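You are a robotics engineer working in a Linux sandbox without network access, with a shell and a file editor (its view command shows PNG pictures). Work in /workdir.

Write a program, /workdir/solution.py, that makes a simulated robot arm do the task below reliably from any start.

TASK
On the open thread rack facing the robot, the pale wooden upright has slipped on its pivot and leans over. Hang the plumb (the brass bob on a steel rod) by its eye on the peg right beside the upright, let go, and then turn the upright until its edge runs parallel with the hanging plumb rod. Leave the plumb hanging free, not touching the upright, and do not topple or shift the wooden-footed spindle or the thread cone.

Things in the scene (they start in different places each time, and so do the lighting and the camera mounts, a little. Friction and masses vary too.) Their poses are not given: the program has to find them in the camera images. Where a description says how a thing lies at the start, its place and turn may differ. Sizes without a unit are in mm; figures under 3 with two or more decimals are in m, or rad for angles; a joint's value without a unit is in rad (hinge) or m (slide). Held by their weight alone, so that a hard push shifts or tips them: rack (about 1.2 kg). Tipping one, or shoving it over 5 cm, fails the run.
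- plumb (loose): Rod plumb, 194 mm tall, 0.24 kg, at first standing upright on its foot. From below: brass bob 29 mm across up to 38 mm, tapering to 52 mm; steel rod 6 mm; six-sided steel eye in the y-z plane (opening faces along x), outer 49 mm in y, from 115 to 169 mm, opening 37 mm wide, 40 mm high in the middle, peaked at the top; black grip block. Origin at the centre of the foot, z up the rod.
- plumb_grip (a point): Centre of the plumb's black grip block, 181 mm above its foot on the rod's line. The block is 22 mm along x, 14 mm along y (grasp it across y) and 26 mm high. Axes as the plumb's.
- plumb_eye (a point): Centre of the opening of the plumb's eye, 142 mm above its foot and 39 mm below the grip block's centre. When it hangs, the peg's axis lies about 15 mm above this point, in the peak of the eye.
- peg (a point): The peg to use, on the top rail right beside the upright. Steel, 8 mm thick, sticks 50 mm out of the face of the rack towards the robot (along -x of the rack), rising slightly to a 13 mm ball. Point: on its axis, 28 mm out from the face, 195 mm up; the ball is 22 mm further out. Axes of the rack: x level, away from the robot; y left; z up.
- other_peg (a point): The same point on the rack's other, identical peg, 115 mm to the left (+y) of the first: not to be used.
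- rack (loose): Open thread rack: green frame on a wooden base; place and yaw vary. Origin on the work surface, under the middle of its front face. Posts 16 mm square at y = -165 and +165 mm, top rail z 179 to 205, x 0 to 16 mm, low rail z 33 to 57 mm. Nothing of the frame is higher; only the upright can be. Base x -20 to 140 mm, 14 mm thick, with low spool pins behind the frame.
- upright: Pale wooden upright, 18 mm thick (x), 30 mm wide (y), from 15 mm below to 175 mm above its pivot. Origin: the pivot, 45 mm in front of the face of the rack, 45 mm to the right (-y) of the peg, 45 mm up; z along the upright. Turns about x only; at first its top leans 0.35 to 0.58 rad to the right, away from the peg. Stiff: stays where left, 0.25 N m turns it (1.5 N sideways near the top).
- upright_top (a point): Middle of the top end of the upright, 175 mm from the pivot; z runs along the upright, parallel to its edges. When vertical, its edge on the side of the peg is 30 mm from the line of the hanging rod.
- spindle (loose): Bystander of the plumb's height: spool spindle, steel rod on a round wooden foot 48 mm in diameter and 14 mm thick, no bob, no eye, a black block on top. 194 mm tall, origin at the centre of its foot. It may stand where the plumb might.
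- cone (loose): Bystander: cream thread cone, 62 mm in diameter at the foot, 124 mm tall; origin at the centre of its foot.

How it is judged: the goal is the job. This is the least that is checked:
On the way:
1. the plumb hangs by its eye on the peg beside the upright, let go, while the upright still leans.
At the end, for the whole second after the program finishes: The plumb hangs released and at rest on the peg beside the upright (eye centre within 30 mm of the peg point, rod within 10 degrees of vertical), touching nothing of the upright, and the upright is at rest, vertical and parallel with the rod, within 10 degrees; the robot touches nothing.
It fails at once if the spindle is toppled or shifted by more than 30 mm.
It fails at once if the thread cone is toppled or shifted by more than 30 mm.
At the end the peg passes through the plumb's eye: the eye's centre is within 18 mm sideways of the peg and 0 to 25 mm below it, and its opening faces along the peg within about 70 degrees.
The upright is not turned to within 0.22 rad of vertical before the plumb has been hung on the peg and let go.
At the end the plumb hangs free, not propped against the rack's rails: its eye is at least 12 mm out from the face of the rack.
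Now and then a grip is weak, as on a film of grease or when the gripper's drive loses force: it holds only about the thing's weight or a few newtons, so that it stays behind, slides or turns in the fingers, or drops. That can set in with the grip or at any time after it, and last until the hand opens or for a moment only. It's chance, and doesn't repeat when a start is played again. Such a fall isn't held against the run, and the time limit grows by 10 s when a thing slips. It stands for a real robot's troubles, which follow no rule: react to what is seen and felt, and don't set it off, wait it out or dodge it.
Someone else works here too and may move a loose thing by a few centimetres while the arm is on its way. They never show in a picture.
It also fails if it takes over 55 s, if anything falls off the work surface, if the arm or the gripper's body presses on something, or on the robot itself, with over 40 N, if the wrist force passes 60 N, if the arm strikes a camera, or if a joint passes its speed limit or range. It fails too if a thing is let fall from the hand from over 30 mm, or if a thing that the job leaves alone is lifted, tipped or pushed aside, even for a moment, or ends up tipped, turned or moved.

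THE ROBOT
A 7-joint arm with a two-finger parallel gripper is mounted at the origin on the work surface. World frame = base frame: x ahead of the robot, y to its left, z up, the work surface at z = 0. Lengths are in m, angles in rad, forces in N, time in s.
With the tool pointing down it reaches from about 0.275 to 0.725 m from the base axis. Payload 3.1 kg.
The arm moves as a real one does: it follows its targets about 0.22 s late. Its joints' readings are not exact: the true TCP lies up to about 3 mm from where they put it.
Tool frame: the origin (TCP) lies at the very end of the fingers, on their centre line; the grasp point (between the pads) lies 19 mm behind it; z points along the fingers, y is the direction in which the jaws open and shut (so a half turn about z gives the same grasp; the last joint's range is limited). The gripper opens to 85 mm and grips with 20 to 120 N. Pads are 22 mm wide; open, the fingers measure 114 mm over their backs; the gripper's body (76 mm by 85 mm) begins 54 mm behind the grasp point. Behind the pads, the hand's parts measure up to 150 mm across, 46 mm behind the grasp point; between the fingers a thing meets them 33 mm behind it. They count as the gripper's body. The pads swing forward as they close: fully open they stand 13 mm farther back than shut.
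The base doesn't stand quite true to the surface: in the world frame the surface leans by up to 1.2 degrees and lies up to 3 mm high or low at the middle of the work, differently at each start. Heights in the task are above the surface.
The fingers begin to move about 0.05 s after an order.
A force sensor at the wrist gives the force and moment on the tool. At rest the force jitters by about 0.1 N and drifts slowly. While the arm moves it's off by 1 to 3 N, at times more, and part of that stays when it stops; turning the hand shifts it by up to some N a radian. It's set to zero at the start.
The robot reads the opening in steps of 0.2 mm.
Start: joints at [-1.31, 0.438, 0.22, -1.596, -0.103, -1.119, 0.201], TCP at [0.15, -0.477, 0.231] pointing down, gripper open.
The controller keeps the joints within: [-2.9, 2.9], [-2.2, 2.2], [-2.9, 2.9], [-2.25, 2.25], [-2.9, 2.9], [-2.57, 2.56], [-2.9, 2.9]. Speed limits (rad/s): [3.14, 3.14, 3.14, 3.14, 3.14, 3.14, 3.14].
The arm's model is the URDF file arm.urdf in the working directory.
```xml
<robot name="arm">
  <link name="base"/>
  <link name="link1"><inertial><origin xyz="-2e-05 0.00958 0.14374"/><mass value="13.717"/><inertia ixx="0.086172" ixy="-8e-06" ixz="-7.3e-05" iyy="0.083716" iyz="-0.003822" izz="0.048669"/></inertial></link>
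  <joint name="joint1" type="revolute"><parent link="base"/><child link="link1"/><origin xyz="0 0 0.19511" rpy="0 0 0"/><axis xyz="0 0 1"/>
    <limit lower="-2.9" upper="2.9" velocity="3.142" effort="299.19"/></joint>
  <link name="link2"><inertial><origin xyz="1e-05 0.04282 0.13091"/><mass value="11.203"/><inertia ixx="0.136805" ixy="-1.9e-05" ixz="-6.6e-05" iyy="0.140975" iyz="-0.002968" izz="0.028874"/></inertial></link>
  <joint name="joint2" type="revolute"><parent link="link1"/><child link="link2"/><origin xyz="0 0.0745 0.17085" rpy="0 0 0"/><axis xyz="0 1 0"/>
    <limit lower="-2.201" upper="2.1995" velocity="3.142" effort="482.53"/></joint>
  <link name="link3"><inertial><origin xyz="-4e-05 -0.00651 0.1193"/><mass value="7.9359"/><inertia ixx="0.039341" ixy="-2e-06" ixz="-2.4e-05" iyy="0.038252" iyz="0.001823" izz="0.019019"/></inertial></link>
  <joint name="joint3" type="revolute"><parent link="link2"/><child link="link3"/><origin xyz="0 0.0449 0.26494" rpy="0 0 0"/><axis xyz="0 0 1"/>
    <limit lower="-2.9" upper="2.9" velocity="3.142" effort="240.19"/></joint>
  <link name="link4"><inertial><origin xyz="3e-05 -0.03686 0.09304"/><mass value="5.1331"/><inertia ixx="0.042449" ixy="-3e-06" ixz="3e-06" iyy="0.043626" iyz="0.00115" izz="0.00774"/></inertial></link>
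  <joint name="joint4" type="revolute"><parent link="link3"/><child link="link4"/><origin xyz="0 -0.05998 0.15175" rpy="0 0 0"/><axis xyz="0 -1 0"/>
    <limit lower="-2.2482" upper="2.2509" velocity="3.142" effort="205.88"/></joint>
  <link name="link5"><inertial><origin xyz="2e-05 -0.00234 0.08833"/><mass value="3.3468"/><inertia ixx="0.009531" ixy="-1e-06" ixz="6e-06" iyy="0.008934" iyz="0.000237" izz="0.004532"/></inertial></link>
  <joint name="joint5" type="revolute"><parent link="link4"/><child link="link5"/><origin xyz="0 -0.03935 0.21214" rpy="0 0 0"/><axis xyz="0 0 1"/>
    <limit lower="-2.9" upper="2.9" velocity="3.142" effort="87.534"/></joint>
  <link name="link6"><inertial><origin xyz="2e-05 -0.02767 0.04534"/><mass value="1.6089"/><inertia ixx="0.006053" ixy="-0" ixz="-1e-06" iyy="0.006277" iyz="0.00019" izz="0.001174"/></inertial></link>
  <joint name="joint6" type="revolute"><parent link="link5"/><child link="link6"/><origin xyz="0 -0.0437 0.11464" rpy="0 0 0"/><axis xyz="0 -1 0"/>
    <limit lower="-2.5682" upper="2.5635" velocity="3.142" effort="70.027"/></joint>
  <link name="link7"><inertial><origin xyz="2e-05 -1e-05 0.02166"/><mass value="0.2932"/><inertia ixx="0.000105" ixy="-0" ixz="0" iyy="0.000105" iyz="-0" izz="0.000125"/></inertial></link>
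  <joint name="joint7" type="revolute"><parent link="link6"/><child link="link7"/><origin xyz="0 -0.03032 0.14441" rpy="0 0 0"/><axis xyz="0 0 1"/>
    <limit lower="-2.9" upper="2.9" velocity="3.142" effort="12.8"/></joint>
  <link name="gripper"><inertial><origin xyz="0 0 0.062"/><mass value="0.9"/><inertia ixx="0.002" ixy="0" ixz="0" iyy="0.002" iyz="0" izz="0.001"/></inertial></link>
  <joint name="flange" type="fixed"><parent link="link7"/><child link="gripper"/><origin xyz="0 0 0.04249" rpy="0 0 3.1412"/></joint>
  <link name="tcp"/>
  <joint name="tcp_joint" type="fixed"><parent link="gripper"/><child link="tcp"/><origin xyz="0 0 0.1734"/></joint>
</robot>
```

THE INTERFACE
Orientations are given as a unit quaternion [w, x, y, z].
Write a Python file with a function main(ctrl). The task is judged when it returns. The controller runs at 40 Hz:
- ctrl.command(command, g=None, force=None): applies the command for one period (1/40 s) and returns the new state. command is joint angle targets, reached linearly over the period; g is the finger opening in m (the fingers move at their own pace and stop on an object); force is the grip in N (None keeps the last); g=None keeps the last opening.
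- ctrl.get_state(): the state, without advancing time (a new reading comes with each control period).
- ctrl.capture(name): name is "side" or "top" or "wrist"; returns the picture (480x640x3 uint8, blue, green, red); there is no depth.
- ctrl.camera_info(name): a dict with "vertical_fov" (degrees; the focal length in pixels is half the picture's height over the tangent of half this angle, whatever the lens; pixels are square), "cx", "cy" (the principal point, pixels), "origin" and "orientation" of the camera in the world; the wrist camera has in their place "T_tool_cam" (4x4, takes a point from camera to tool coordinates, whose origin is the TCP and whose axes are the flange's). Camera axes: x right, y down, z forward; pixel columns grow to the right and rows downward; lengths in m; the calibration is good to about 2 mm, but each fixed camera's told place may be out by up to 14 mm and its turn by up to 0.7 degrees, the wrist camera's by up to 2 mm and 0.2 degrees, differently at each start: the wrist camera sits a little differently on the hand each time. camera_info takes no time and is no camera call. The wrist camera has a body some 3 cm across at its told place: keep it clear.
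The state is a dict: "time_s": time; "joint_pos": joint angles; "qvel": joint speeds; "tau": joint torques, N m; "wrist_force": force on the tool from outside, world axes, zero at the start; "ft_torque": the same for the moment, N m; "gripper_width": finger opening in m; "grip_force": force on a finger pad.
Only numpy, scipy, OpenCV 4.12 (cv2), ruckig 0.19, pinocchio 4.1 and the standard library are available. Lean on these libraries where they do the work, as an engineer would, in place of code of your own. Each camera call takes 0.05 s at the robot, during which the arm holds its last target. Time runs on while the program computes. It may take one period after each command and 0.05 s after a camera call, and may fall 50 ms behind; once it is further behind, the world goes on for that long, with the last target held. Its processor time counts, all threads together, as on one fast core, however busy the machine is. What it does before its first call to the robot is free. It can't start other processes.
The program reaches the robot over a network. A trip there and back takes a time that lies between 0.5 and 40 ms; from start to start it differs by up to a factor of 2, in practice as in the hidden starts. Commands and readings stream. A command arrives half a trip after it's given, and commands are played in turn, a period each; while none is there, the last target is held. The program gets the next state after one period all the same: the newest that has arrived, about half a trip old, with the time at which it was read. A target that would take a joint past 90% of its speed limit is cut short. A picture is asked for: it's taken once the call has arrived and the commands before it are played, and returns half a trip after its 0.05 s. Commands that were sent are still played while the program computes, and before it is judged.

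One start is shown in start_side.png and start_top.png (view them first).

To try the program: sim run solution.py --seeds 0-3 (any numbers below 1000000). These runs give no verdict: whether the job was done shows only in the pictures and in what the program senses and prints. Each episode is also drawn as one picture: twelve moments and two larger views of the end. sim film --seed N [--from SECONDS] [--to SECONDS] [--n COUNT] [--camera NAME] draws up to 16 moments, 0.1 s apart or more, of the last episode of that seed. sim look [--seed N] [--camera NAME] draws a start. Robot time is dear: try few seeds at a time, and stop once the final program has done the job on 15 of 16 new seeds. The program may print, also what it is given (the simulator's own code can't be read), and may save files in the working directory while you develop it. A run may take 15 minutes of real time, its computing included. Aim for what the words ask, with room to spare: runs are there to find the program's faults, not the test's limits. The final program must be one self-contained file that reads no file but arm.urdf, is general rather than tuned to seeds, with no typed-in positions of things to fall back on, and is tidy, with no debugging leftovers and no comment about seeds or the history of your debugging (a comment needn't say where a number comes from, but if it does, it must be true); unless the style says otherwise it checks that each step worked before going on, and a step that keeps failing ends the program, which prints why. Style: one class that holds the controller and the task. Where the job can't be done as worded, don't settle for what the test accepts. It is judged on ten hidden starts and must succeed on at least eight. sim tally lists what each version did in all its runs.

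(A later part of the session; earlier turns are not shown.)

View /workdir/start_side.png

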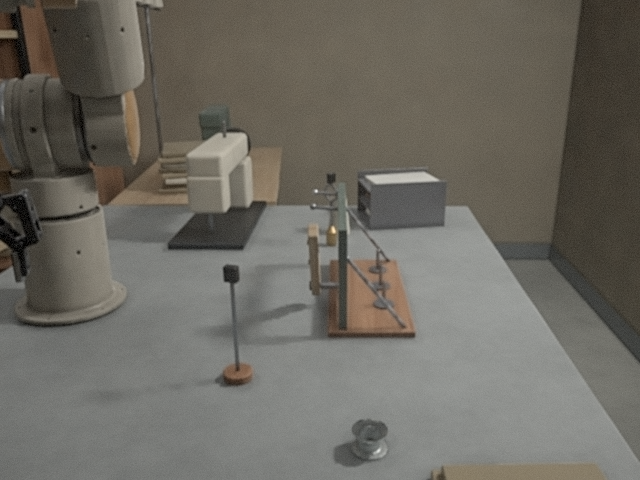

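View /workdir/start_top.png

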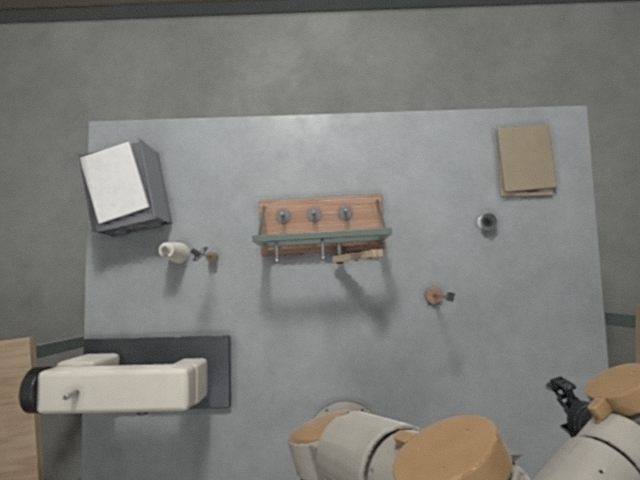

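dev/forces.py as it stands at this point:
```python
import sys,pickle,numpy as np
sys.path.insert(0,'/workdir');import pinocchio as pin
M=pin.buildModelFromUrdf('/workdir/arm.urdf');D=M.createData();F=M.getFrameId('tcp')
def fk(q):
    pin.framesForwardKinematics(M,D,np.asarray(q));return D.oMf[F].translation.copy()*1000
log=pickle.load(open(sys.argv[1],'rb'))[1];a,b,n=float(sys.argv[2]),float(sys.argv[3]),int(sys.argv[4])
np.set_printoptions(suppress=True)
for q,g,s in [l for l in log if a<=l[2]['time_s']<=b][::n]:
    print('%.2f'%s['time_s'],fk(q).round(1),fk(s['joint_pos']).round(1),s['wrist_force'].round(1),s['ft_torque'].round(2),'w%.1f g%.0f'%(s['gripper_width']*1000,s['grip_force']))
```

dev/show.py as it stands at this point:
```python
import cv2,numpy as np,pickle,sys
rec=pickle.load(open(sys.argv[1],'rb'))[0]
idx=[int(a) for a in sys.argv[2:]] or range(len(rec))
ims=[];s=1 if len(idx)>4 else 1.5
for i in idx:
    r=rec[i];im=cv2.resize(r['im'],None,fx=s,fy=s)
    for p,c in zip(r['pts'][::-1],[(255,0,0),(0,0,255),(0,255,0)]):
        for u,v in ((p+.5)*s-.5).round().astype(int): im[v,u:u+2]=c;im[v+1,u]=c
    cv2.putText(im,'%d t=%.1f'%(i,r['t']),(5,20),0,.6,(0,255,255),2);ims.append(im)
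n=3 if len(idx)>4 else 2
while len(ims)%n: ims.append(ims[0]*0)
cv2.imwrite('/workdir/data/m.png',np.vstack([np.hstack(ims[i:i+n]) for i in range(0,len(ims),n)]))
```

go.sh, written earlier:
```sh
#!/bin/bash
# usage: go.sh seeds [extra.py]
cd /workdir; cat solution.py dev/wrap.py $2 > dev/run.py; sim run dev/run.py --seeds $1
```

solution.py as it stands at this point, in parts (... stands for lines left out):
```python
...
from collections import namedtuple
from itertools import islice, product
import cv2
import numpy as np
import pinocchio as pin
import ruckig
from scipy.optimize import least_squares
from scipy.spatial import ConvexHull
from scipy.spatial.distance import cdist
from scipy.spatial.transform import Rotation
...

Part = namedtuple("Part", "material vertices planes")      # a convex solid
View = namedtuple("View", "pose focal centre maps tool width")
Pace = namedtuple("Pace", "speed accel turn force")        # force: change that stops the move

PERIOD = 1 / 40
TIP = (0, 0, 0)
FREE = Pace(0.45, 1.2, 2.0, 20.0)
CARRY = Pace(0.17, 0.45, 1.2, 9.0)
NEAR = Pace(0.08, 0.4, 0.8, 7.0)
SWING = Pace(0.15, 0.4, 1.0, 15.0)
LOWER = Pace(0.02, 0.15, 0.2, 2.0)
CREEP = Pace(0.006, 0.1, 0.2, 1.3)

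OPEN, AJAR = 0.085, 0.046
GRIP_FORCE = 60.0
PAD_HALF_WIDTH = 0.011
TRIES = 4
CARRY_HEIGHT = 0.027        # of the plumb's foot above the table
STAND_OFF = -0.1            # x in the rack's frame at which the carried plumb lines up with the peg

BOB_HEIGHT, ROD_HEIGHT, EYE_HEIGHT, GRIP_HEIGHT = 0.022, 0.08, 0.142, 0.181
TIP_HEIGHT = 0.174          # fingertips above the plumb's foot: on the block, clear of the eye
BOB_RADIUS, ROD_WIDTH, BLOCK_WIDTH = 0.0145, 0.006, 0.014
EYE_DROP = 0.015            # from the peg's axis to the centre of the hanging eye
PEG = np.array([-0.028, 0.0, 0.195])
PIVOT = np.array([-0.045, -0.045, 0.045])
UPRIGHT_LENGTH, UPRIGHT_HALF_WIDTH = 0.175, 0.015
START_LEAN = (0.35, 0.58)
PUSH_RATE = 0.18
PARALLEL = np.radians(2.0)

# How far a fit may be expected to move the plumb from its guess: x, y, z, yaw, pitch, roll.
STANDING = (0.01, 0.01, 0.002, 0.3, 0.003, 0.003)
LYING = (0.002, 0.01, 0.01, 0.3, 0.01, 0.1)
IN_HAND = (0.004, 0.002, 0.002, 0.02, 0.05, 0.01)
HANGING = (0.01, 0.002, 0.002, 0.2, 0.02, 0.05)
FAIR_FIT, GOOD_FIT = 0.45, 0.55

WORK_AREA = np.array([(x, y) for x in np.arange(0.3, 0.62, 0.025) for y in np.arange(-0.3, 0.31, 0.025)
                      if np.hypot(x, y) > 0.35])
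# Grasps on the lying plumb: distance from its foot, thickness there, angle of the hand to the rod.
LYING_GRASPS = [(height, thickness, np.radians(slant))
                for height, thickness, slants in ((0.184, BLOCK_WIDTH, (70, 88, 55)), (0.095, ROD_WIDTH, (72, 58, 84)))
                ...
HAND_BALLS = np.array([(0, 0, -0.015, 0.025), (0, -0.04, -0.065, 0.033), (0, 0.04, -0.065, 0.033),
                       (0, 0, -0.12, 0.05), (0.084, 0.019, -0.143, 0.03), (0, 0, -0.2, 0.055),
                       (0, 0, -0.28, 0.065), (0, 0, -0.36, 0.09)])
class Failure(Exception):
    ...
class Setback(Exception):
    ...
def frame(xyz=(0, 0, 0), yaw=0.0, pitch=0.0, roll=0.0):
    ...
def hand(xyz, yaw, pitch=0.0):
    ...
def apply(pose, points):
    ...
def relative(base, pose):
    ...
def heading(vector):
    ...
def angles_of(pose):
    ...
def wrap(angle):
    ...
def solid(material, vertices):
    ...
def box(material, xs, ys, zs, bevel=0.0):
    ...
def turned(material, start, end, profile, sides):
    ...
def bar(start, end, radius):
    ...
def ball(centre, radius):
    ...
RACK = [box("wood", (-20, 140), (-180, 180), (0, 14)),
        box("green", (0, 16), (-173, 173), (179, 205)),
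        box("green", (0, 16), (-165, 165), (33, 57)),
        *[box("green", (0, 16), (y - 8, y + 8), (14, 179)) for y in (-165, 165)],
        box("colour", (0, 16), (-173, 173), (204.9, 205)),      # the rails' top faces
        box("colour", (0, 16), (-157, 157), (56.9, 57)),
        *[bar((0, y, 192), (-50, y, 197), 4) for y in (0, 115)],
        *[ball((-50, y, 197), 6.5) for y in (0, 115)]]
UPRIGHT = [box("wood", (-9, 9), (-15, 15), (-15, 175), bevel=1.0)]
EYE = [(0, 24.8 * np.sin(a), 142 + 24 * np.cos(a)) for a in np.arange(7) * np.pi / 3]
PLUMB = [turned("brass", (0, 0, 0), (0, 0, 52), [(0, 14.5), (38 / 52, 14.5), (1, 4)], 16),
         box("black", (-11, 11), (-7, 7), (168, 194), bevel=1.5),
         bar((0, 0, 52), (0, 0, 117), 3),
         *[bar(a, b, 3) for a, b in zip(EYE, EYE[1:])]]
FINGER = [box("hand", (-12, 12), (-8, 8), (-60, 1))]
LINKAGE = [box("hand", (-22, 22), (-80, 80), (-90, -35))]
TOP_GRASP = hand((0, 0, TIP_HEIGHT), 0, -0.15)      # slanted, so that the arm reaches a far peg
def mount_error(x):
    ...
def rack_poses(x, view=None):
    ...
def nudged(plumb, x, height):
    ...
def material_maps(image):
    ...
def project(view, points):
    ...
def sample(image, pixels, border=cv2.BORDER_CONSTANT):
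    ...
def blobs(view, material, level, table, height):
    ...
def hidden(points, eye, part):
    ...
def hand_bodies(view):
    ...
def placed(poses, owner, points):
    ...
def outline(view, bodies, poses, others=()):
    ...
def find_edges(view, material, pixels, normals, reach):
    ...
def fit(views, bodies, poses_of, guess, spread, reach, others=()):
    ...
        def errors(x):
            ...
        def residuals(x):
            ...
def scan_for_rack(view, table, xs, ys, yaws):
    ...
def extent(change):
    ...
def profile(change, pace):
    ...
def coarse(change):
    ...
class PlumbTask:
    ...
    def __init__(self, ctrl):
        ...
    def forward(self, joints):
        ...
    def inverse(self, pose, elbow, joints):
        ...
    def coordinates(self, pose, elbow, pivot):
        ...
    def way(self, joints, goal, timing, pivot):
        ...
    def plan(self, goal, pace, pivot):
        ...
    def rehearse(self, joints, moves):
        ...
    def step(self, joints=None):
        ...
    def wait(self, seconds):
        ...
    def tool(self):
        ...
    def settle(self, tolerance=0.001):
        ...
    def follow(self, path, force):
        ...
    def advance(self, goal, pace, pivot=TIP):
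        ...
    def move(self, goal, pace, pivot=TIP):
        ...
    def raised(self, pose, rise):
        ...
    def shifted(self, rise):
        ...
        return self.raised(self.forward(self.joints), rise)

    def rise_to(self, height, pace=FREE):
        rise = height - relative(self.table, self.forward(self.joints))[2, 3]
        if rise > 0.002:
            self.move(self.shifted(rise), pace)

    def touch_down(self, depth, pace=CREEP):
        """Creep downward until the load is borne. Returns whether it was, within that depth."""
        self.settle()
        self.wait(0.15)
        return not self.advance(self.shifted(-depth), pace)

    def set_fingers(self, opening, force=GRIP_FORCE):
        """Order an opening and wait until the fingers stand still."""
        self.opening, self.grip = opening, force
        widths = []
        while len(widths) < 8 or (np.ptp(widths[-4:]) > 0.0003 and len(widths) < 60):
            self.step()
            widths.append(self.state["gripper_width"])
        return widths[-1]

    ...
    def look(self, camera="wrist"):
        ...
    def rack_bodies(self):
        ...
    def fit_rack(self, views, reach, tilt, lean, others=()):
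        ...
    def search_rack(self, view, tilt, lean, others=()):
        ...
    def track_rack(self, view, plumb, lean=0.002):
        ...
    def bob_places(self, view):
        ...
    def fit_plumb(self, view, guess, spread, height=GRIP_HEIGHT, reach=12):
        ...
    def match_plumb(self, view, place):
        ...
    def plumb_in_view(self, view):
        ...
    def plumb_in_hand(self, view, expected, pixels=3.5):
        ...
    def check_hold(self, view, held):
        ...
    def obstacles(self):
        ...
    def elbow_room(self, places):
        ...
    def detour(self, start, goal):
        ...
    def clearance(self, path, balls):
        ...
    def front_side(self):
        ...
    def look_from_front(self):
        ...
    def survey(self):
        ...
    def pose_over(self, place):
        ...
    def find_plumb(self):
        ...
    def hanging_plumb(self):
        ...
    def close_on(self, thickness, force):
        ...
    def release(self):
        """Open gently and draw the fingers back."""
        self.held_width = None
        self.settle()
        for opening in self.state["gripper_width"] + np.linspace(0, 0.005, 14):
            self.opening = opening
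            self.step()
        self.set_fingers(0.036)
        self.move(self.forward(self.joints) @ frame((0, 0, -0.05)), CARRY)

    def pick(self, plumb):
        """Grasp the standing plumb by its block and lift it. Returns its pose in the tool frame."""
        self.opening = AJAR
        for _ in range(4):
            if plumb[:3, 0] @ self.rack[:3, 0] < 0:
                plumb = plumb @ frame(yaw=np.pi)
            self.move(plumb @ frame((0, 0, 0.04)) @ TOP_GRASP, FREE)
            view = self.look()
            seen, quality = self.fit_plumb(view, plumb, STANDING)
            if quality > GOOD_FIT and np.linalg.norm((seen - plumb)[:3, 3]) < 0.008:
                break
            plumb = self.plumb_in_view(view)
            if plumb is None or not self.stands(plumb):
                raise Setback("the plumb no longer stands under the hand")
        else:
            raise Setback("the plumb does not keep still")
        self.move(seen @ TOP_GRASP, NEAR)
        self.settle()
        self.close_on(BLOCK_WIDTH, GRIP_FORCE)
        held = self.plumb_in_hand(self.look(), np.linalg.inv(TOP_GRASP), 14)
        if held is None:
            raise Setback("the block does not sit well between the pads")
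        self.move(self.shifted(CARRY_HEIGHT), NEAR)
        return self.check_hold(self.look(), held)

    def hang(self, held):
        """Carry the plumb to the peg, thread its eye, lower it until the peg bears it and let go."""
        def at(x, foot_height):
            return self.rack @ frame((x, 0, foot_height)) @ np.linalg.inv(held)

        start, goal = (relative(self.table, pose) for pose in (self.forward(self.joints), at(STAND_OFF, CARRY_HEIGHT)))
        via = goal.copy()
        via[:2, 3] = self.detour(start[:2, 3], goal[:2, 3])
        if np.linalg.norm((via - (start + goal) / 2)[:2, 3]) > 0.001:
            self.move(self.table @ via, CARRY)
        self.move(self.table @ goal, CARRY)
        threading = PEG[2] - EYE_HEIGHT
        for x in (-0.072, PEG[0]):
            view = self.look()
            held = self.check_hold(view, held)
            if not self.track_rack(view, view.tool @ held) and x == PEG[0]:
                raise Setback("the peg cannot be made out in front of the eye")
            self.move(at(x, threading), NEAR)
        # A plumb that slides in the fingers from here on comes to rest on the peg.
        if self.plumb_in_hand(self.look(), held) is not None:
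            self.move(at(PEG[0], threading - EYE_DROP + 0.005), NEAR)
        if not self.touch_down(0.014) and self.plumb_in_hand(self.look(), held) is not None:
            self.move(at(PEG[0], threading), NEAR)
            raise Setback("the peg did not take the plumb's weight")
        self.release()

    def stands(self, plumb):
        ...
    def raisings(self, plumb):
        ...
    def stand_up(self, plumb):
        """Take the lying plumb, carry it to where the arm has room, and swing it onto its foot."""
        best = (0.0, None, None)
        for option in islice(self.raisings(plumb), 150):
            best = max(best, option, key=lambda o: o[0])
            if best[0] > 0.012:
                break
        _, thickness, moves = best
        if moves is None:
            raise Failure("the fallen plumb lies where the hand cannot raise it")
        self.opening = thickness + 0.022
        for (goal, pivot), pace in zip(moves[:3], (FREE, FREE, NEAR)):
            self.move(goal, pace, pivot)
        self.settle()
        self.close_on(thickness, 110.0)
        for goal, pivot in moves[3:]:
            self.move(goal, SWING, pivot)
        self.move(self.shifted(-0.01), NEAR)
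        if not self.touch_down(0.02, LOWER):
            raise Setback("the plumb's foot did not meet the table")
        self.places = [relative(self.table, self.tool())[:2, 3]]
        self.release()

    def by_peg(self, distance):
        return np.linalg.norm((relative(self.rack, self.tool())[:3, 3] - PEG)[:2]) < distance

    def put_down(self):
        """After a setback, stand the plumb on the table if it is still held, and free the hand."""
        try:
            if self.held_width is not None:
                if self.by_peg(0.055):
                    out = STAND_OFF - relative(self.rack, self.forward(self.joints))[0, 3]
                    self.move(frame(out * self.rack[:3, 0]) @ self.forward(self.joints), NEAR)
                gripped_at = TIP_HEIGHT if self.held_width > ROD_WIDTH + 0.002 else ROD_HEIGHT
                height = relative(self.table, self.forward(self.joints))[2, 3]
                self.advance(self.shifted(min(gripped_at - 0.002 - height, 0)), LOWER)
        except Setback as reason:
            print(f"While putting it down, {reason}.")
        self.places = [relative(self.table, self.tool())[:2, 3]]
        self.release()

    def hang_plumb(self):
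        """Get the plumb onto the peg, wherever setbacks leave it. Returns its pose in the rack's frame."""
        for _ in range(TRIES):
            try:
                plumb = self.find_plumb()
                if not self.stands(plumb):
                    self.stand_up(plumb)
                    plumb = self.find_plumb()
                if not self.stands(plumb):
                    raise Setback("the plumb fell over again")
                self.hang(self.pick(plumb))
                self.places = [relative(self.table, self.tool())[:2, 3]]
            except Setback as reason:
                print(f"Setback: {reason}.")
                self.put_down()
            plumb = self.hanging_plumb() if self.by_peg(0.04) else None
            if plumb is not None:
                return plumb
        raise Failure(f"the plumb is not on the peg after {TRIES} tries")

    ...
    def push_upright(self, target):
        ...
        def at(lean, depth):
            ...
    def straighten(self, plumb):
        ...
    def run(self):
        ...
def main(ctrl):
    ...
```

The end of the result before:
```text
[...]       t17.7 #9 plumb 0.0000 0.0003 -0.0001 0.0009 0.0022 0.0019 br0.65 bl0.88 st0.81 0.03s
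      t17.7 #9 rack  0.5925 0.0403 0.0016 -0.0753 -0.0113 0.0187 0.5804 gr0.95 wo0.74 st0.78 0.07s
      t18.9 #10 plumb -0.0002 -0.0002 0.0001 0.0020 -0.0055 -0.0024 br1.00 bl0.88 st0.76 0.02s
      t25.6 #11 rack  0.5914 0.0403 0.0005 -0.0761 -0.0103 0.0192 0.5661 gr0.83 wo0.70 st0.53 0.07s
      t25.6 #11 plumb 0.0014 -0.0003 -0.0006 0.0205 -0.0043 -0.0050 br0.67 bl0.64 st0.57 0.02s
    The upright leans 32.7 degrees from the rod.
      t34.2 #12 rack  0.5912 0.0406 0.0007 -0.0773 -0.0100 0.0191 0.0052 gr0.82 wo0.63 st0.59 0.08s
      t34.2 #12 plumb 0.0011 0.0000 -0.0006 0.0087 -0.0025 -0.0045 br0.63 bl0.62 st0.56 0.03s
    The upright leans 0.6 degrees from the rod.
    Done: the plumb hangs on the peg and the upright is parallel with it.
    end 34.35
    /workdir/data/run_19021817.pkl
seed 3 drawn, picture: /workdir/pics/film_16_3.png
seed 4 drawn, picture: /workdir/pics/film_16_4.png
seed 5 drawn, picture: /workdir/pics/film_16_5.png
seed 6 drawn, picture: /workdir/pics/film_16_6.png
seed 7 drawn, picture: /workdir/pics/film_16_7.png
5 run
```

```bash
cd /workdir; python3 dev/forces.py data/run_19003824.pkl 11.8 13.2 3; python3 - <<'E'
s=open('solution.py').read()
def rep(a,b,n=1):
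    global s
    assert s.count(a)>=1,a
    s=s.replace(a,b)
a=s.index("    def pick(");b=s.index("        self.close_on(BLOCK_WIDTH, GRIP_FORCE)")
s=s[:a]+'''    def reach_for(self, plumb):
        """Bring the open fingers round the standing plumb's block, following it if it is moved."""
        hover = HOVER
        for _ in range(2 * TRIES):
            if plumb[:3, 0] @ self.rack[:3, 0] < 0:
                plumb = plumb @ frame(yaw=np.pi)
            room = self.elbow_room(relative(self.table, plumb)[:2, 3])
            self.opening = float(np.clip(2 * (room - 0.03), 0.04, 0.07))
            self.move(self.raised(plumb @ TOP_GRASP, hover), FREE if hover else NEAR)
            view = self.look()
            seen, quality = self.fit_plumb(view, plumb, STANDING)
            if quality > GOOD_FIT and np.linalg.norm((seen - plumb)[:2, 3]) < (0.008 if hover else 0.004):
                if not hover:
                    return
                plumb, hover = seen, 0.0
                continue
            self.rise_to(TIP_HEIGHT + HOVER, CARRY)
            plumb, hover = self.plumb_in_view(view), HOVER
            if plumb is None or not self.stands(plumb):
                raise Setback("the plumb no longer stands under the hand")
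        raise Setback("the plumb does not keep still")

    def pick(self, plumb):
        """Grasp the standing plumb by its block and lift it. Returns its pose in the tool frame."""
        self.reach_for(plumb)
'''+s[b:]
rep("self.move(self.shifted(CARRY_HEIGHT), NEAR)","self.move(self.shifted(CARRY_HEIGHT), LIFT)")
rep("SWING = Pace(0.15, 0.4, 1.0, 15.0)","LIFT = Pace(0.08, 0.4, 0.8, 25.0)\nSWING = Pace(0.2, 0.5, 1.3, 25.0)")
rep("OPEN, AJAR = 0.085, 0.046","OPEN = 0.085")
rep("TRIES = 4\n","TRIES = 4\nHOVER = 0.04                # above the grasp, for a close look\n")
rep("FAIR_FIT, GOOD_FIT = 0.45, 0.55","FAIR_FIT, GOOD_FIT = 0.42, 0.48")
open('solution.py','w').write(s)
E
cat > dev/topple.py <<'E'

VERBOSE=False
_hang=PlumbTask.hang;_n=[0]
def _h(self,held):
    _n[0]+=1
    if _n[0]>1: return _hang(self,held)
    global VERBOSE
    p=relative(self.table,self.tool())[:2,3];g=apply(relative(self.table,self.rack),(-.14,0,0))[:2];p=(p+g)/2
    rng=np.random.default_rng(int(abs(self.rack[0,3])*1e6))
    for i in range(99):
        az=rng.uniform(-np.pi,np.pi)
        if self.elbow_room(p+np.outer([.1,.2],[np.cos(az),np.sin(az)])).min()>.04 and abs(wrap(az-heading(p)))>0.9 and abs(wrap(az-heading(p)))<2.5: break
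    yaw=heading(relative(self.table,self.tool())[:,0])
    self.move(self.table@frame((*p,.02),yaw)@np.linalg.inv(held),CARRY)
    self.move(self.table@frame((*p,.012),az,.5)@frame(yaw=yaw-az)@np.linalg.inv(held),SWING,held[:3,3]);self.settle()
    self.held_width=None;self.opening=.085;self.wait(.5);self.rise_to(.24);print('toppled at',self.state['time_s'],p,az);VERBOSE=True
    raise Setback('test')
PlumbTask.hang=_h
E
dev/go.sh 8-10 dev/topple.py
```

```text
11.80 [463.3 316.  174.5] [463.8 315.6 174.8] [-0.8 -3.7 -0.1] [-0.36  0.11  0.14] w46.0 g0
11.88 [463.3 316.  174.5] [463.7 315.6 174.7] [-0.6 -3.8 -0.2] [-0.37  0.11  0.13] w42.5 g0
11.95 [463.3 316.  174.5] [463.7 315.5 174.6] [-0.7 -3.6 -0.5] [-0.36  0.09  0.14] w31.4 g0
12.03 [463.3 316.  174.5] [463.7 315.5 174.6] [-0.6 -3.5 -0.2] [-0.37  0.09  0.13] w20.2 g0
12.10 [463.3 316.  174.5] [464.1 315.7 175. ] [ 0.5 -2.8 -1.3] [-0.41 -0.06  0.11] w12.6 g62
12.18 [463.3 316.  174.5] [464.1 315.8 174.8] [ 0.5 -3.4  2.5] [-0.23  0.    0.13] w12.6 g63
12.42 [463.3 316.  174.6] [464.  315.7 174.8] [-0.1 -3.5  1.6] [-0.27 -0.04  0.13] w12.6 g63
12.49 [463.3 316.  175.7] [464.  315.7 174.8] [-0.3 -3.5  1.8] [-0.25 -0.02  0.14] w12.6 g63
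12.57 [463.3 315.9 178.9] [464.  315.7 174.8] [-0.3 -3.5  1.9] [-0.26 -0.01  0.13] w12.6 g63
12.64 [463.3 315.8 184.1] [464.  315.7 174.8] [-0.3 -3.5  1.8] [-0.25 -0.    0.13] w12.6 g63
12.72 [463.4 315.7 190. ] [464.  315.7 174.8] [ 0.2 -3.2  1.9] [-0.24 -0.11  0.12] w12.6 g63
12.79 [463.4 315.6 195.5] [462.  314.4 174.8] [ 1.  -3.3  0.5] [-0.18 -0.25  0.1 ] w12.6 g62
12.87 [463.4 315.6 199.4] [459.2 313.  177. ] [-1.1 -4.2 -4.7] [-0.58  0.28  0.16] w12.6 g62
12.94 [460.2 314.1 181.7] [460.8 314.8 184.3] [-0.1 -4.  -3. ] [-0.41  0.07  0.14] w12.6 g62
13.02 [460.2 314.1 181.7] [462.9 316.6 190.8] [-0.7 -3.8  0.1] [-0.41  0.05  0.13] w12.6 g62
13.09 [460.2 314.1 181.7] [461.6 315.9 188.8] [-1.2 -3.4 -4.3] [-0.57  0.28  0.14] w12.6 g62
13.17 [460.2 314.1 181.7] [461.6 315.6 188.1] [-0.3 -3.4 -2.5] [-0.43  0.02  0.14] w12.6 g62
seed 8: ran (26.59 s, 1.12 s of it while the program computed)
  peaks (forces smoothed over 0.04 s; joint_speed as a share of its limit): {'wrist_N': 4.43, 'joint_speed': 0.68}; upsets: ['plumb was moved 16 mm at 11.1 s']
  printed:
    toppled at 20.3417 [0.45232628 0.12187179] 2.1415993861384974
    Setback: test.
      t24.9 #11 plumb 0.0058 0.0006 -0.0000 -0.0667 -0.0000 0.0000 br0.31 st0.10 0.04s
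      t24.9 #11 plumb -0.0005 0.0024 0.0000 0.0258 0.0000 0.0000 br0.21 st0.05 0.04s
      t24.9 #11 plumb -0.0000 0.0014 -0.0006 -0.1421 0.0007 -0.0181 br0.90 bl0.20 st0.50 0.02s
      t24.9 #11 plumb -0.0002 0.0014 -0.0006 -0.1231 -0.0000 -0.0201 br0.94 bl0.60 st0.31 0.02s
    Giving up: the fallen plumb lies where the hand cannot raise it.
    end 25.225
    /workdir/data/run_19126549.pkl
seed 9: stopped at 65.00 s: out of time (65.0 s, 1.41 s of it while the program computed)
  peaks (forces smoothed over 0.04 s; joint_speed as a share of its limit): {'wrist_N': 22.33, 'joint_speed': 0.72}; upsets: ['plumb was moved 22 mm at 10.8 s']
  printed:
    toppled at 20.85 [0.54583284 0.0913111 ] -2.0207038664578834
    Setback: test.
      t25.1 #11 plumb -0.0011 0.0004 -0.0000 0.0082 0.0000 0.0000 br0.29 st0.08 0.02s
      t25.1 #11 plumb -0.0016 0.0009 -0.0000 0.1385 0.0000 -0.0000 br0.18 st0.04 0.02s
      t25.1 #11 plumb -0.0002 -0.0017 -0.0010 0.0329 -0.0007 0.0039 br0.87 bl0.56 st0.36 0.02s
      t25.1 #11 plumb -0.0002 -0.0013 -0.0013 0.0954 -0.0004 -0.0243 br0.90 bl0.31 st0.53 0.03s
      t38.7 #12 plumb 0.0018 0.0018 -0.0003 0.2255 -0.0004 -0.0000 br0.74 bl0.85 st0.48 0.03s
      t38.7 #12 plumb 0.0022 0.0012 -0.0004 -0.0223 -0.0003 -0.0000 br0.78 bl0.78 st0.51 0.02s
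      t40.6 #13 plumb -0.0001 -0.0001 -0.0005 0.0546 0.0001 -0.0004 br0.80 bl0.68 st0.58 0.02s
      t41.8 #14 plumb -0.0007 -0.0001 -0.0005 0.0032 -0.0004 -0.0003 br0.86 bl0.85 st0.51 0.03s
      t42.4 #15 plumb -0.0009 -0.0004 -0.0003 0.0029 -0.0079 -0.0023 br0.62 bl0.88 st0.55 0.03s
      t43.4 #16 plumb 0.0029 -0.0001 -0.0006 0.0014 0.0034 0.0062 br0.50 bl0.62 st0.39 0.03s
    Setback: the plumb slid in the fingers.
      t49.4 #17 plumb 0.0015 0.0012 -0.0005 -0.2620 -0.0004 0.0000 br0.74 bl0.93 st0.58 0.02s
      t49.4 #17 plumb 0.0011 0.0015 -0.0005 -0.0061 -0.0004 0.0000 br0.65 bl0.93 st0.58 0.02s
      t51.3 #18 plumb -0.0006 -0.0004 -0.0005 0.0310 0.0003 -0.0005 br0.96 bl0.58 st0.59 0.03s
      t52.4 #19 plumb -0.0004 -0.0001 -0.0005 0.0037 -0.0004 -0.0004 br0.76 bl0.88 st0.50 0.03s
      t53.1 #20 plumb -0.0006 -0.0003 -0.0003 0.0022 -0.0074 -0.0025 br0.66 bl0.88 st0.56 0.03s
      t54.1 #21 plumb -0.0001 0.0001 -0.0003 0.0031 -0.0026 0.0001 br0.62 bl0.88 st0.59 0.04s
      t57.1 #22 plumb -0.0003 0.0002 -0.0004 0.0004 -0.0017 0.0004 br0.62 bl0.88 st0.78 0.03s
      t57.1 #22 rack  0.6990 -0.1179 -0.0057 0.0878 0.0212 -0.0058 0.5248 gr0.77 wo0.71 st0.64 0.09s
      t58.3 #23 plumb 0.0001 0.0001 -0.0002 -0.0009 0.0055 0.0045 br0.47 bl0.88 st0.86 0.02s
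      t58.3 #23 rack  0.6999 -0.1182 -0.0030 0.0888 0.0182 -0.0053 0.5249 gr0.89 wo0.85 st0.46 0.07s
      t59.6 #24 plumb -0.0001 -0.0002 -0.0000 -0.0019 -0.0023 0.0002 br1.00 bl0.88 st0.85 0.02s
seed 10: stopped at 55.00 s: out of time (55.0 s, 1.18 s of it while the program computed)
  peaks (forces smoothed over 0.04 s; joint_speed as a share of its limit): {'wrist_N': 12.74, 'joint_speed': 0.71}
  printed:
    toppled at 16.925 [ 0.46479763 -0.14918719] -2.3986415675653925
    Setback: test.
      t20.8 #9 plumb -0.0004 -0.0051 0.0000 0.0420 -0.0000 -0.0000 br0.22 st0.07 0.04s
      t20.8 #9 plumb -0.0003 -0.0029 0.0000 0.0384 -0.0000 0.0000 br0.24 st0.06 0.04s
      t20.8 #9 plumb -0.0004 -0.0016 -0.0009 -0.1005 -0.0007 -0.0167 br0.88 bl0.25 st0.51 0.03s
      t20.8 #9 plumb -0.0002 -0.0006 -0.0017 -0.0147 -0.0003 -0.0044 br0.81 bl0.88 st0.24 0.03s
      t34.4 #10 plumb 0.0006 0.0007 -0.0004 0.2418 -0.0008 -0.0001 br0.58 bl0.85 st0.54 0.02s
      t34.4 #10 plumb 0.0007 0.0005 -0.0004 -0.0083 -0.0008 -0.0001 br0.63 bl0.85 st0.57 0.02s
      t36.4 #11 plumb -0.0004 -0.0001 -0.0004 0.0482 -0.0003 0.0005 br0.65 bl0.66 st0.74 0.02s
      t37.5 #12 plumb -0.0007 -0.0001 -0.0005 0.0003 -0.0003 0.0002 br0.64 bl0.70 st0.59 0.02s
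      t38.2 #13 plumb -0.0009 -0.0001 -0.0001 0.0003 -0.0053 0.0005 br0.64 bl0.75 st0.68 0.04s
      t39.2 #14 plumb -0.0000 0.0001 -0.0002 0.0009 -0.0023 0.0008 br0.64 bl0.88 st0.72 0.04s
      t41.7 #15 plumb -0.0005 -0.0001 -0.0004 0.0006 -0.0041 -0.0002 br0.61 bl0.88 st0.90 0.04s
      t41.7 #15 rack  0.6261 -0.0676 -0.0067 -0.0988 0.0200 0.0046 0.5613 gr0.63 wo0.86 st0.97 0.08s
      t43.0 #16 plumb -0.0001 0.0001 -0.0003 0.0004 -0.0002 0.0006 br0.50 bl0.88 st0.88 0.03s
      t43.0 #16 rack  0.6270 -0.0676 -0.0035 -0.1004 0.0168 0.0062 0.5613 gr0.85 wo0.83 st0.68 0.07s
      t44.3 #17 plumb 0.0001 0.0001 -0.0003 0.0016 0.0009 -0.0014 br1.00 bl0.88 st0.85 0.02s
      t50.5 #18 rack  0.6271 -0.0674 -0.0041 -0.0990 0.0186 0.0055 0.5603 gr0.86 wo0.73 st0.60 0.08s
      t50.5 #18 plumb 0.0014 0.0001 -0.0005 0.0149 -0.0087 -0.0001 br0.78 bl0.72 st0.53 0.03s
    The upright leans 32.1 degrees from the rod.
seed 8 drawn, picture: /workdir/pics/film_19_8.png
seed 9 drawn, picture: /workdir/pics/film_19_9.png
seed 10 drawn, picture: /workdir/pics/film_19_10.png
3 run
```

View /workdir/pics/film_19_9.png

```bash
cd /workdir; python3 dev/show.py data/run_19126549.pkl 0 5 6 11; sim film --seed 10 --from 21 --to 34 --n 16
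```

View /workdir/data/m.png

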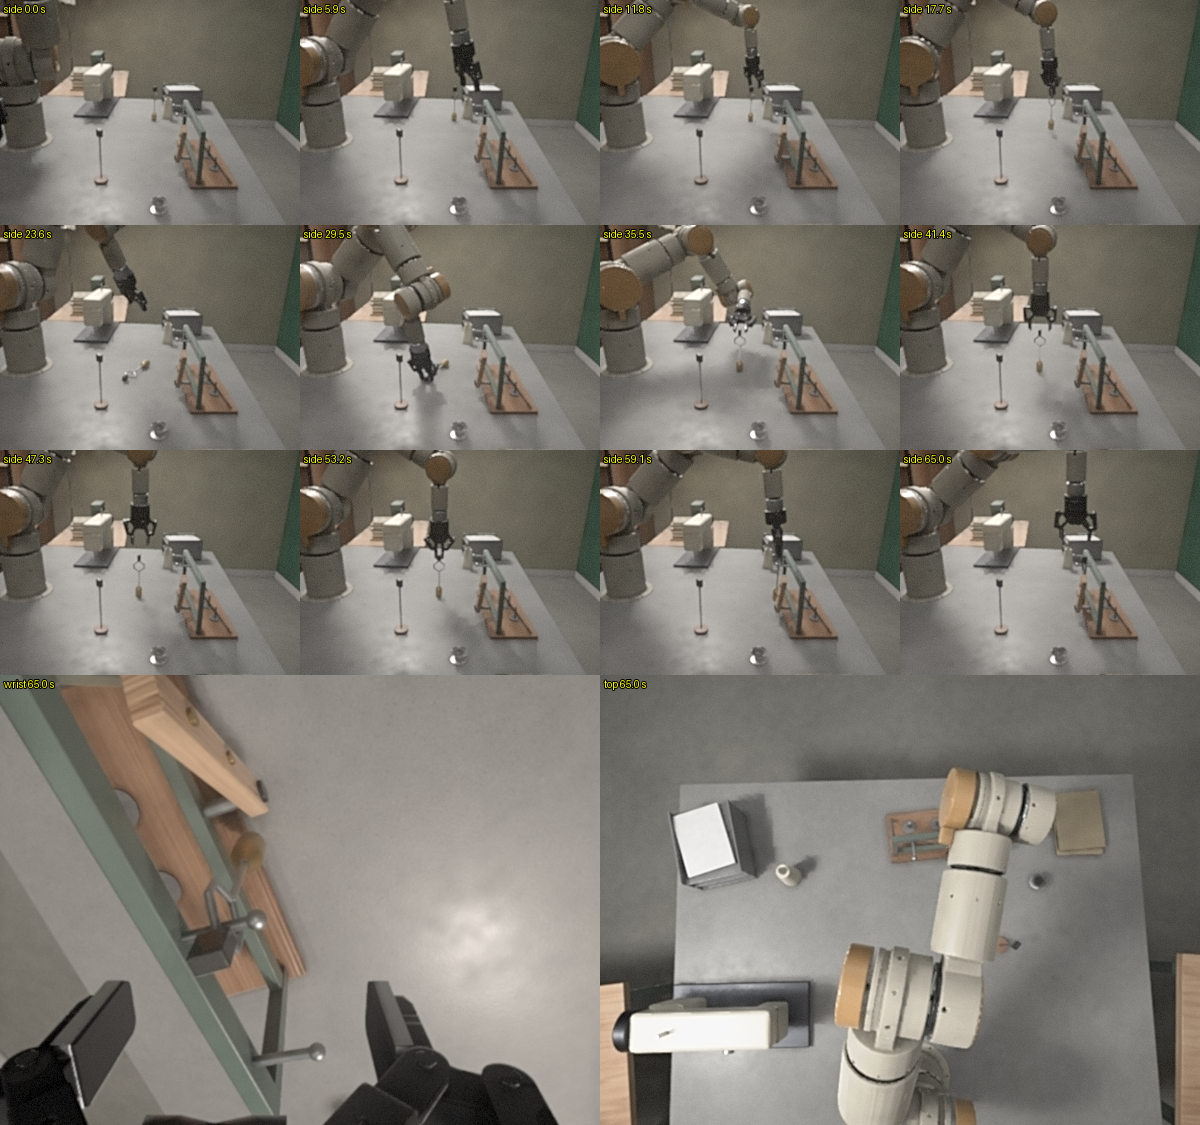

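```text
picture: /workdir/pics/part_0_10.png
```

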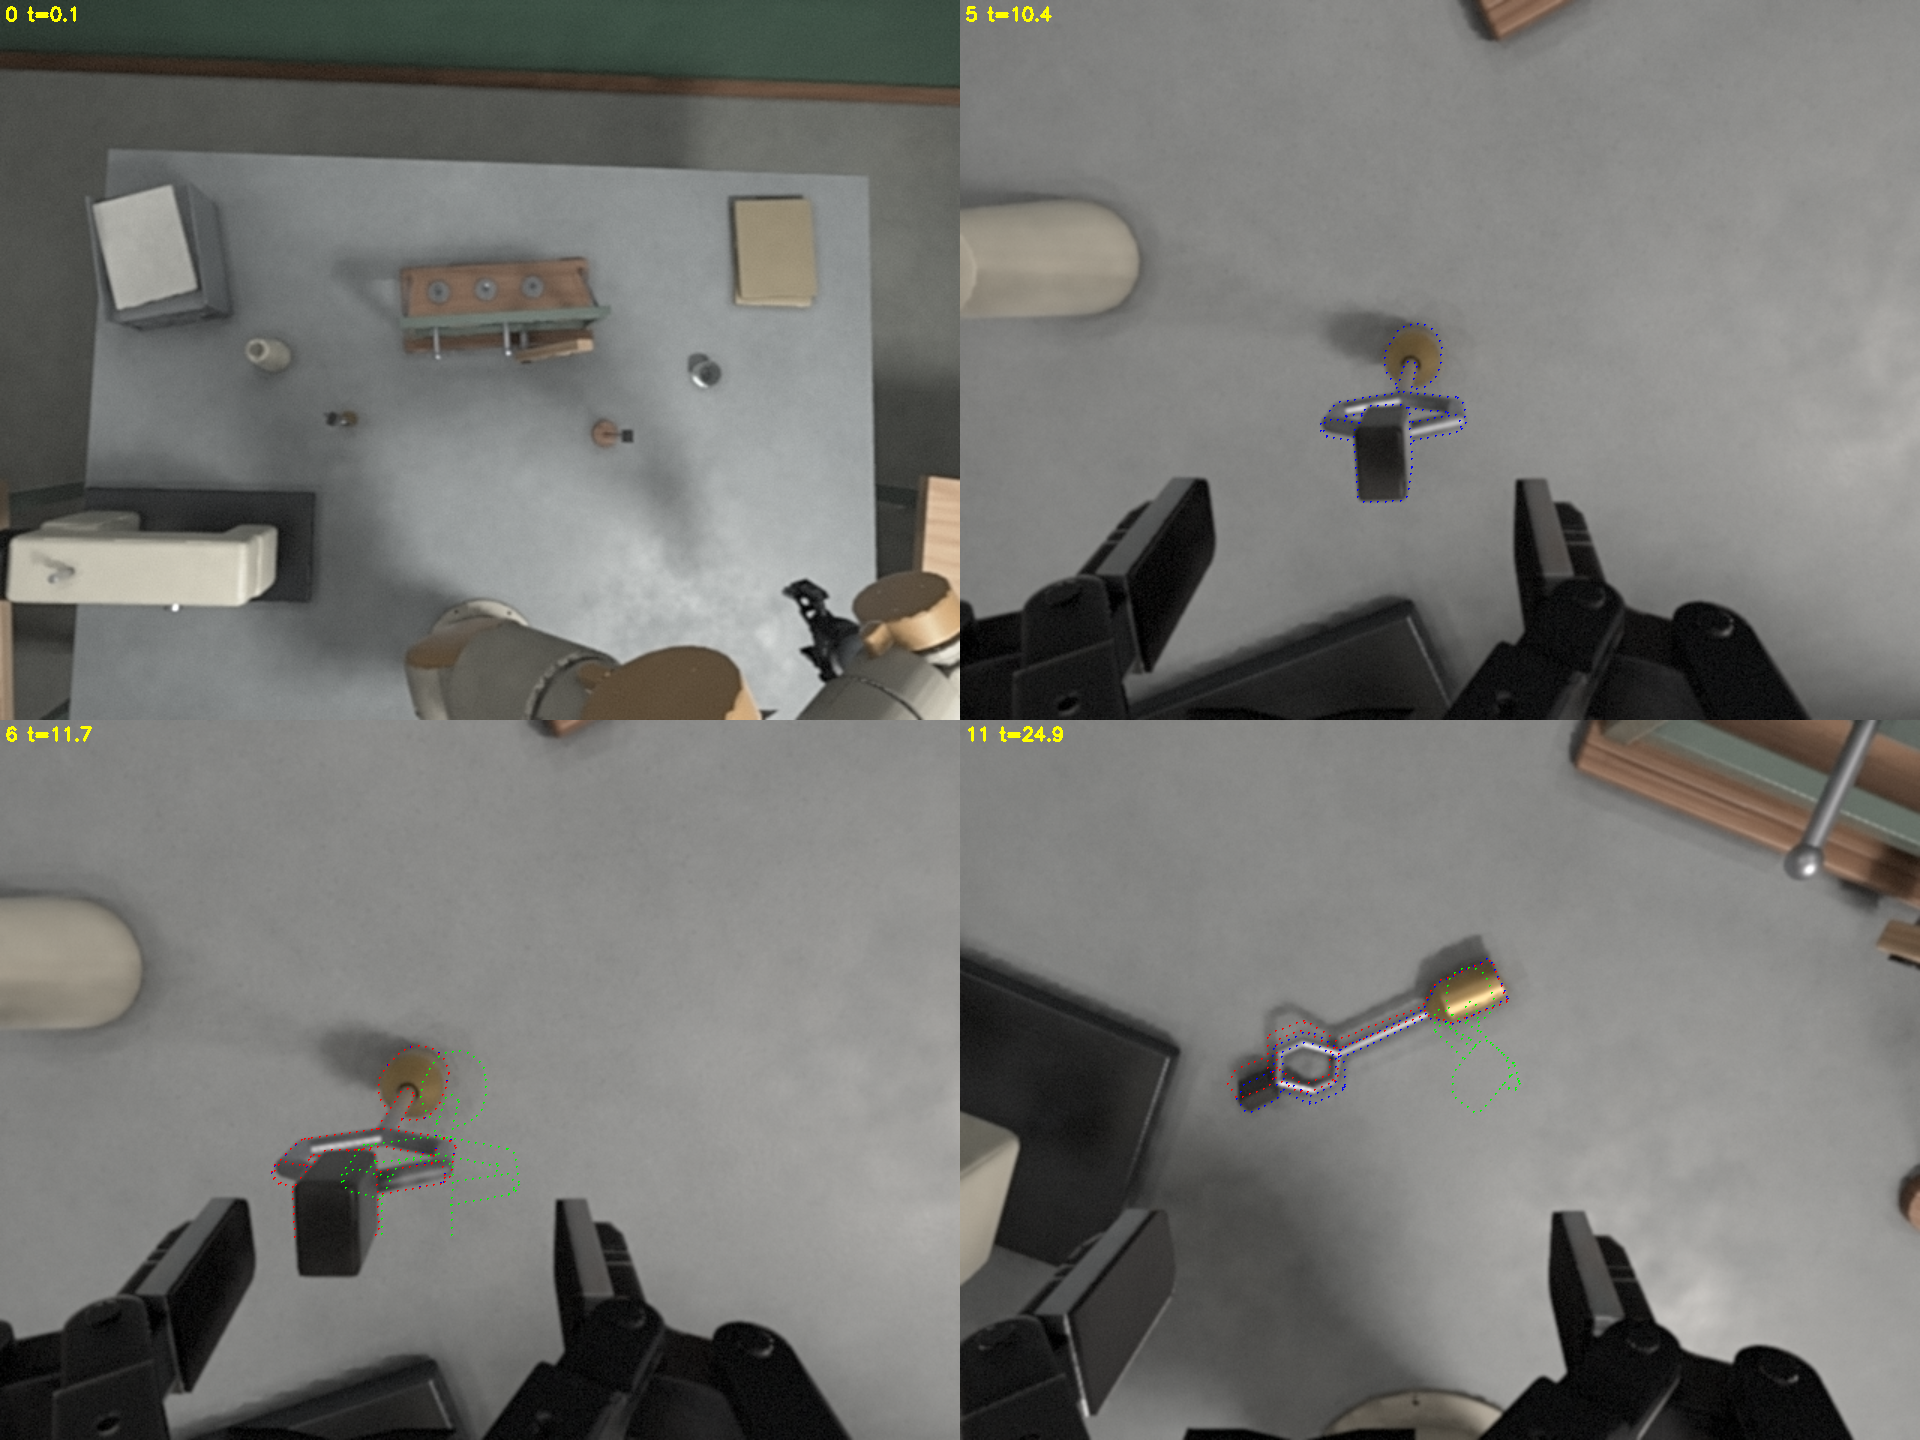

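```bash
cd /workdir; python3 - <<'E'
s=open('solution.py').read()
def rep(a,b,n=1):
    global s
    assert s.count(a)>=1,a
    s=s.replace(a,b)
rep("FREE = Pace(0.45, 1.2, 2.0, 20.0)","FREE = Pace(0.6, 1.8, 2.3, 25.0)")
rep("CARRY = Pace(0.17, 0.45, 1.2, 9.0)","CARRY = Pace(0.18, 0.55, 1.2, 10.0)")
rep("NEAR = Pace(0.08, 0.4, 0.8, 7.0)","NEAR = Pace(0.09, 0.5, 0.8, 7.0)")
rep("LIFT = Pace(0.08, 0.4, 0.8, 25.0)","LIFT = Pace(0.09, 0.5, 0.8, 25.0)")
rep("SWING = Pace(0.2, 0.5, 1.3, 25.0)","SWING = Pace(0.25, 0.7, 1.5, 25.0)")
rep("PUSH_RATE = 0.18","PUSH_RATE = 0.21")
a=s.index("    def touch_down(");b=s.index("    def set_fingers(")
s=s[:a]+'''    def touch_down(self, depth, pace):
        """Lower the hand until its load is borne. Returns whether it was, within that depth."""
        self.settle()
        self.wait(0.1)
        goal, laden = self.shifted(-depth), np.mean(self.forces, axis=0)[2]
        for _ in range(TRIES):
            path = self.plan(goal, pace, TIP)
            arrived = self.follow([*path, *[path[-1]] * 10], pace.force)
            self.wait(0.1)
            if np.mean(self.forces[-4:], axis=0)[2] - laden > 1.2:
                return True
            if arrived:
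                break
        return False

'''+s[b:]
rep('''        if not self.touch_down(0.014) and self.plumb_in_hand(self.look(), held) is not None:
            self.move(at(PEG[0], threading), NEAR)
''','''        if not self.touch_down(0.014, CREEP) and self.plumb_in_hand(self.look(), held) is not None:
            self.move(at(PEG[0], threading), NEAR)
            self.move(at(STAND_OFF, threading), NEAR)
''')
a=s.index("    def put_down(");b=s.index("    def hang_plumb(")
s=s[:a]+'''    def put_down(self):
        """After a setback, lower the plumb onto the peg or the table if it is still held, and let go."""
        try:
            if self.held_width is not None:
                threaded = self.by_peg(0.017)
                if self.by_peg(0.055) and not threaded:
                    out = STAND_OFF - relative(self.rack, self.forward(self.joints))[0, 3]
                    self.move(frame(out * self.rack[:3, 0]) @ self.forward(self.joints), NEAR)
                height = relative(self.table, self.forward(self.joints))[2, 3]
                self.touch_down(0.02 if threaded else np.clip(height - 0.008, 0, 0.065), LOWER)
        except Setback as reason:
            print(f"While putting it down, {reason}.")
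        self.release()

'''+s[b:]
rep('''        """Open gently and draw the fingers back."""
        self.held_width = None
        self.settle()
        for opening in self.state["gripper_width"] + np.linspace(0, 0.005, 14):
            self.opening = opening
            self.step()
        self.set_fingers(0.036)
        self.move(self.forward(self.joints) @ frame((0, 0, -0.05)), CARRY)
''','''        """Open gently, draw the fingers back, and remember the place."""
        self.held_width = None
        self.settle()
        self.places = [relative(self.table, self.tool())[:2, 3]]
        for opening in self.state["gripper_width"] + np.linspace(0, 0.005, 12):
            self.opening = opening
            self.step()
        self.set_fingers(max(self.opening, 0.036))
        self.move(self.forward(self.joints) @ frame((0, 0, -0.05)), SWING)
''')
rep('''        self.places = [relative(self.table, self.tool())[:2, 3]]
        self.release()''','''        self.release()''')
rep('''                self.hang(self.pick(plumb))
                self.places = [relative(self.table, self.tool())[:2, 3]]
''','''                self.hang(self.pick(plumb))
''')
rep("self.opening = thickness + 0.022","self.opening = thickness + 0.028")
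open('solution.py','w').write(s)
E
cat > dev/drop.py <<'E'

VERBOSE=False
# open the fingers for a few periods at a chosen phase of the first carry
_cmd=_Proxy.command;_st={'left':None,'done':False}
def _c(s,q,g=None,force=None):
    t=_st.get('task')
    if t is not None and not _st['done'] and t.held_width is not None:
        p=relative(t.rack,t.tool())[:3,3];v=np.abs(t.state['qvel']).max()
        if _st['left'] is None and TRIG(p,v): _st['left']=N;print('inject at',round(t.state['time_s'],2),p.round(3))
        if _st['left'] is not None:
            g=0.017;_st['left']-=1;_st['done']=_st['left']==0
    return _cmd(s,q,g,force)
_Proxy.command=_c
_hang=PlumbTask.hang
def _h(self,held): _st['task']=self;return _hang(self,held)
PlumbTask.hang=_h
E
(cat dev/drop.py; echo 'N=14;TRIG=lambda p,v:abs(p[1])<.08') > dev/d1.py
(cat dev/drop.py; echo 'N=14;TRIG=lambda p,v:abs(p[1])<.01 and p[2]>.222 and p[0]>-.07') > dev/d2.py
(cat dev/drop.py; echo 'N=14;TRIG=lambda p,v:abs(p[1])<.01 and p[2]>.222 and p[0]>-.04') > dev/d3.py
dev/go.sh 11-12 dev/d1.py; dev/go.sh 13-14 dev/d2.py; dev/go.sh 15 dev/d3.py
```

```text
seed 11: ran (41.37 s, 1.53 s of it while the program computed)
  peaks (forces smoothed over 0.04 s; joint_speed as a share of its limit): {'wrist_N': 5.57, 'joint_speed': 0.72}
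  printed:
    inject at 14.49 [-0.164  0.08   0.205]
    Setback: the plumb slipped out of the fingers.
    The upright leans 28.2 degrees from the rod.
    The upright leans 1.0 degrees from the rod.
    Done: the plumb hangs on the peg and the upright is parallel with it.
    end 39.9583
    /workdir/data/run_19309306.pkl
seed 12: ran (48.03 s, 2.34 s of it while the program computed)
  peaks (forces smoothed over 0.04 s; joint_speed as a share of its limit): {'wrist_N': 25.94, 'joint_speed': 0.68}
  printed:
    Setback: the plumb slid in the fingers.
    Setback: the plumb slid in the fingers.
    inject at 37.01 [-0.178 -0.08   0.202]
    Setback: the plumb slipped out of the fingers.
    Giving up: the fallen plumb lies where the hand cannot raise it.
    end 46.6
    /workdir/data/run_19317651.pkl
seed 11 drawn, picture: /workdir/pics/film_21_11.png
seed 12 drawn, picture: /workdir/pics/film_21_12.png
2 run
seed 13: ran (50.92 s, 3.86 s of it while the program computed)
  peaks (forces smoothed over 0.04 s; joint_speed as a share of its limit): {'wrist_N': 4.05, 'joint_speed': 0.73}; upsets: ['plumb was moved 32 mm at 9.1 s']
  printed:
    inject at 17.8 [-0.07  -0.     0.228]
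    Setback: the plumb slipped out of the fingers.
    Setback: the plumb no longer stands under the hand.
    Setback: the plumb no longer stands under the hand.
    Setback: the plumb no longer stands under the hand.
    Giving up: the plumb is not on the peg after 4 tries.
    end 49.45
    /workdir/data/run_19392414.pkl
seed 14: ran (46.62 s, 3.43 s of it while the program computed)
  peaks (forces smoothed over 0.04 s; joint_speed as a share of its limit): {'wrist_N': 4.81, 'joint_speed': 0.67}
  printed:
    inject at 16.58 [-0.07   0.001  0.227]
    Setback: the plumb slipped out of the fingers.
    Setback: the plumb no longer stands under the hand.
    Setback: the plumb is not to be seen standing or lying on the table.
    Setback: the plumb is not to be seen standing or lying on the table.
    Giving up: the plumb is not on the peg after 4 tries.
    end 45.175
    /workdir/data/run_19386759.pkl
seed 13 drawn, picture: /workdir/pics/film_23_13.png
seed 14 drawn, picture: /workdir/pics/film_23_14.png
2 run
seed 15: ran (31.81 s, 1.06 s of it while the program computed)
  peaks (forces smoothed over 0.04 s; joint_speed as a share of its limit): {'wrist_N': 3.86, 'joint_speed': 0.72}
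  printed:
    inject at 18.2 [-0.039 -0.001  0.226]
    The upright leans 32.5 degrees from the rod.
    The upright leans 1.0 degrees from the rod.
    Done: the plumb hangs on the peg and the upright is parallel with it.
    end 30.4167
    /workdir/data/run_19441062.pkl
seed 15 drawn, picture: /workdir/pics/film_24_15.png
1 run
```

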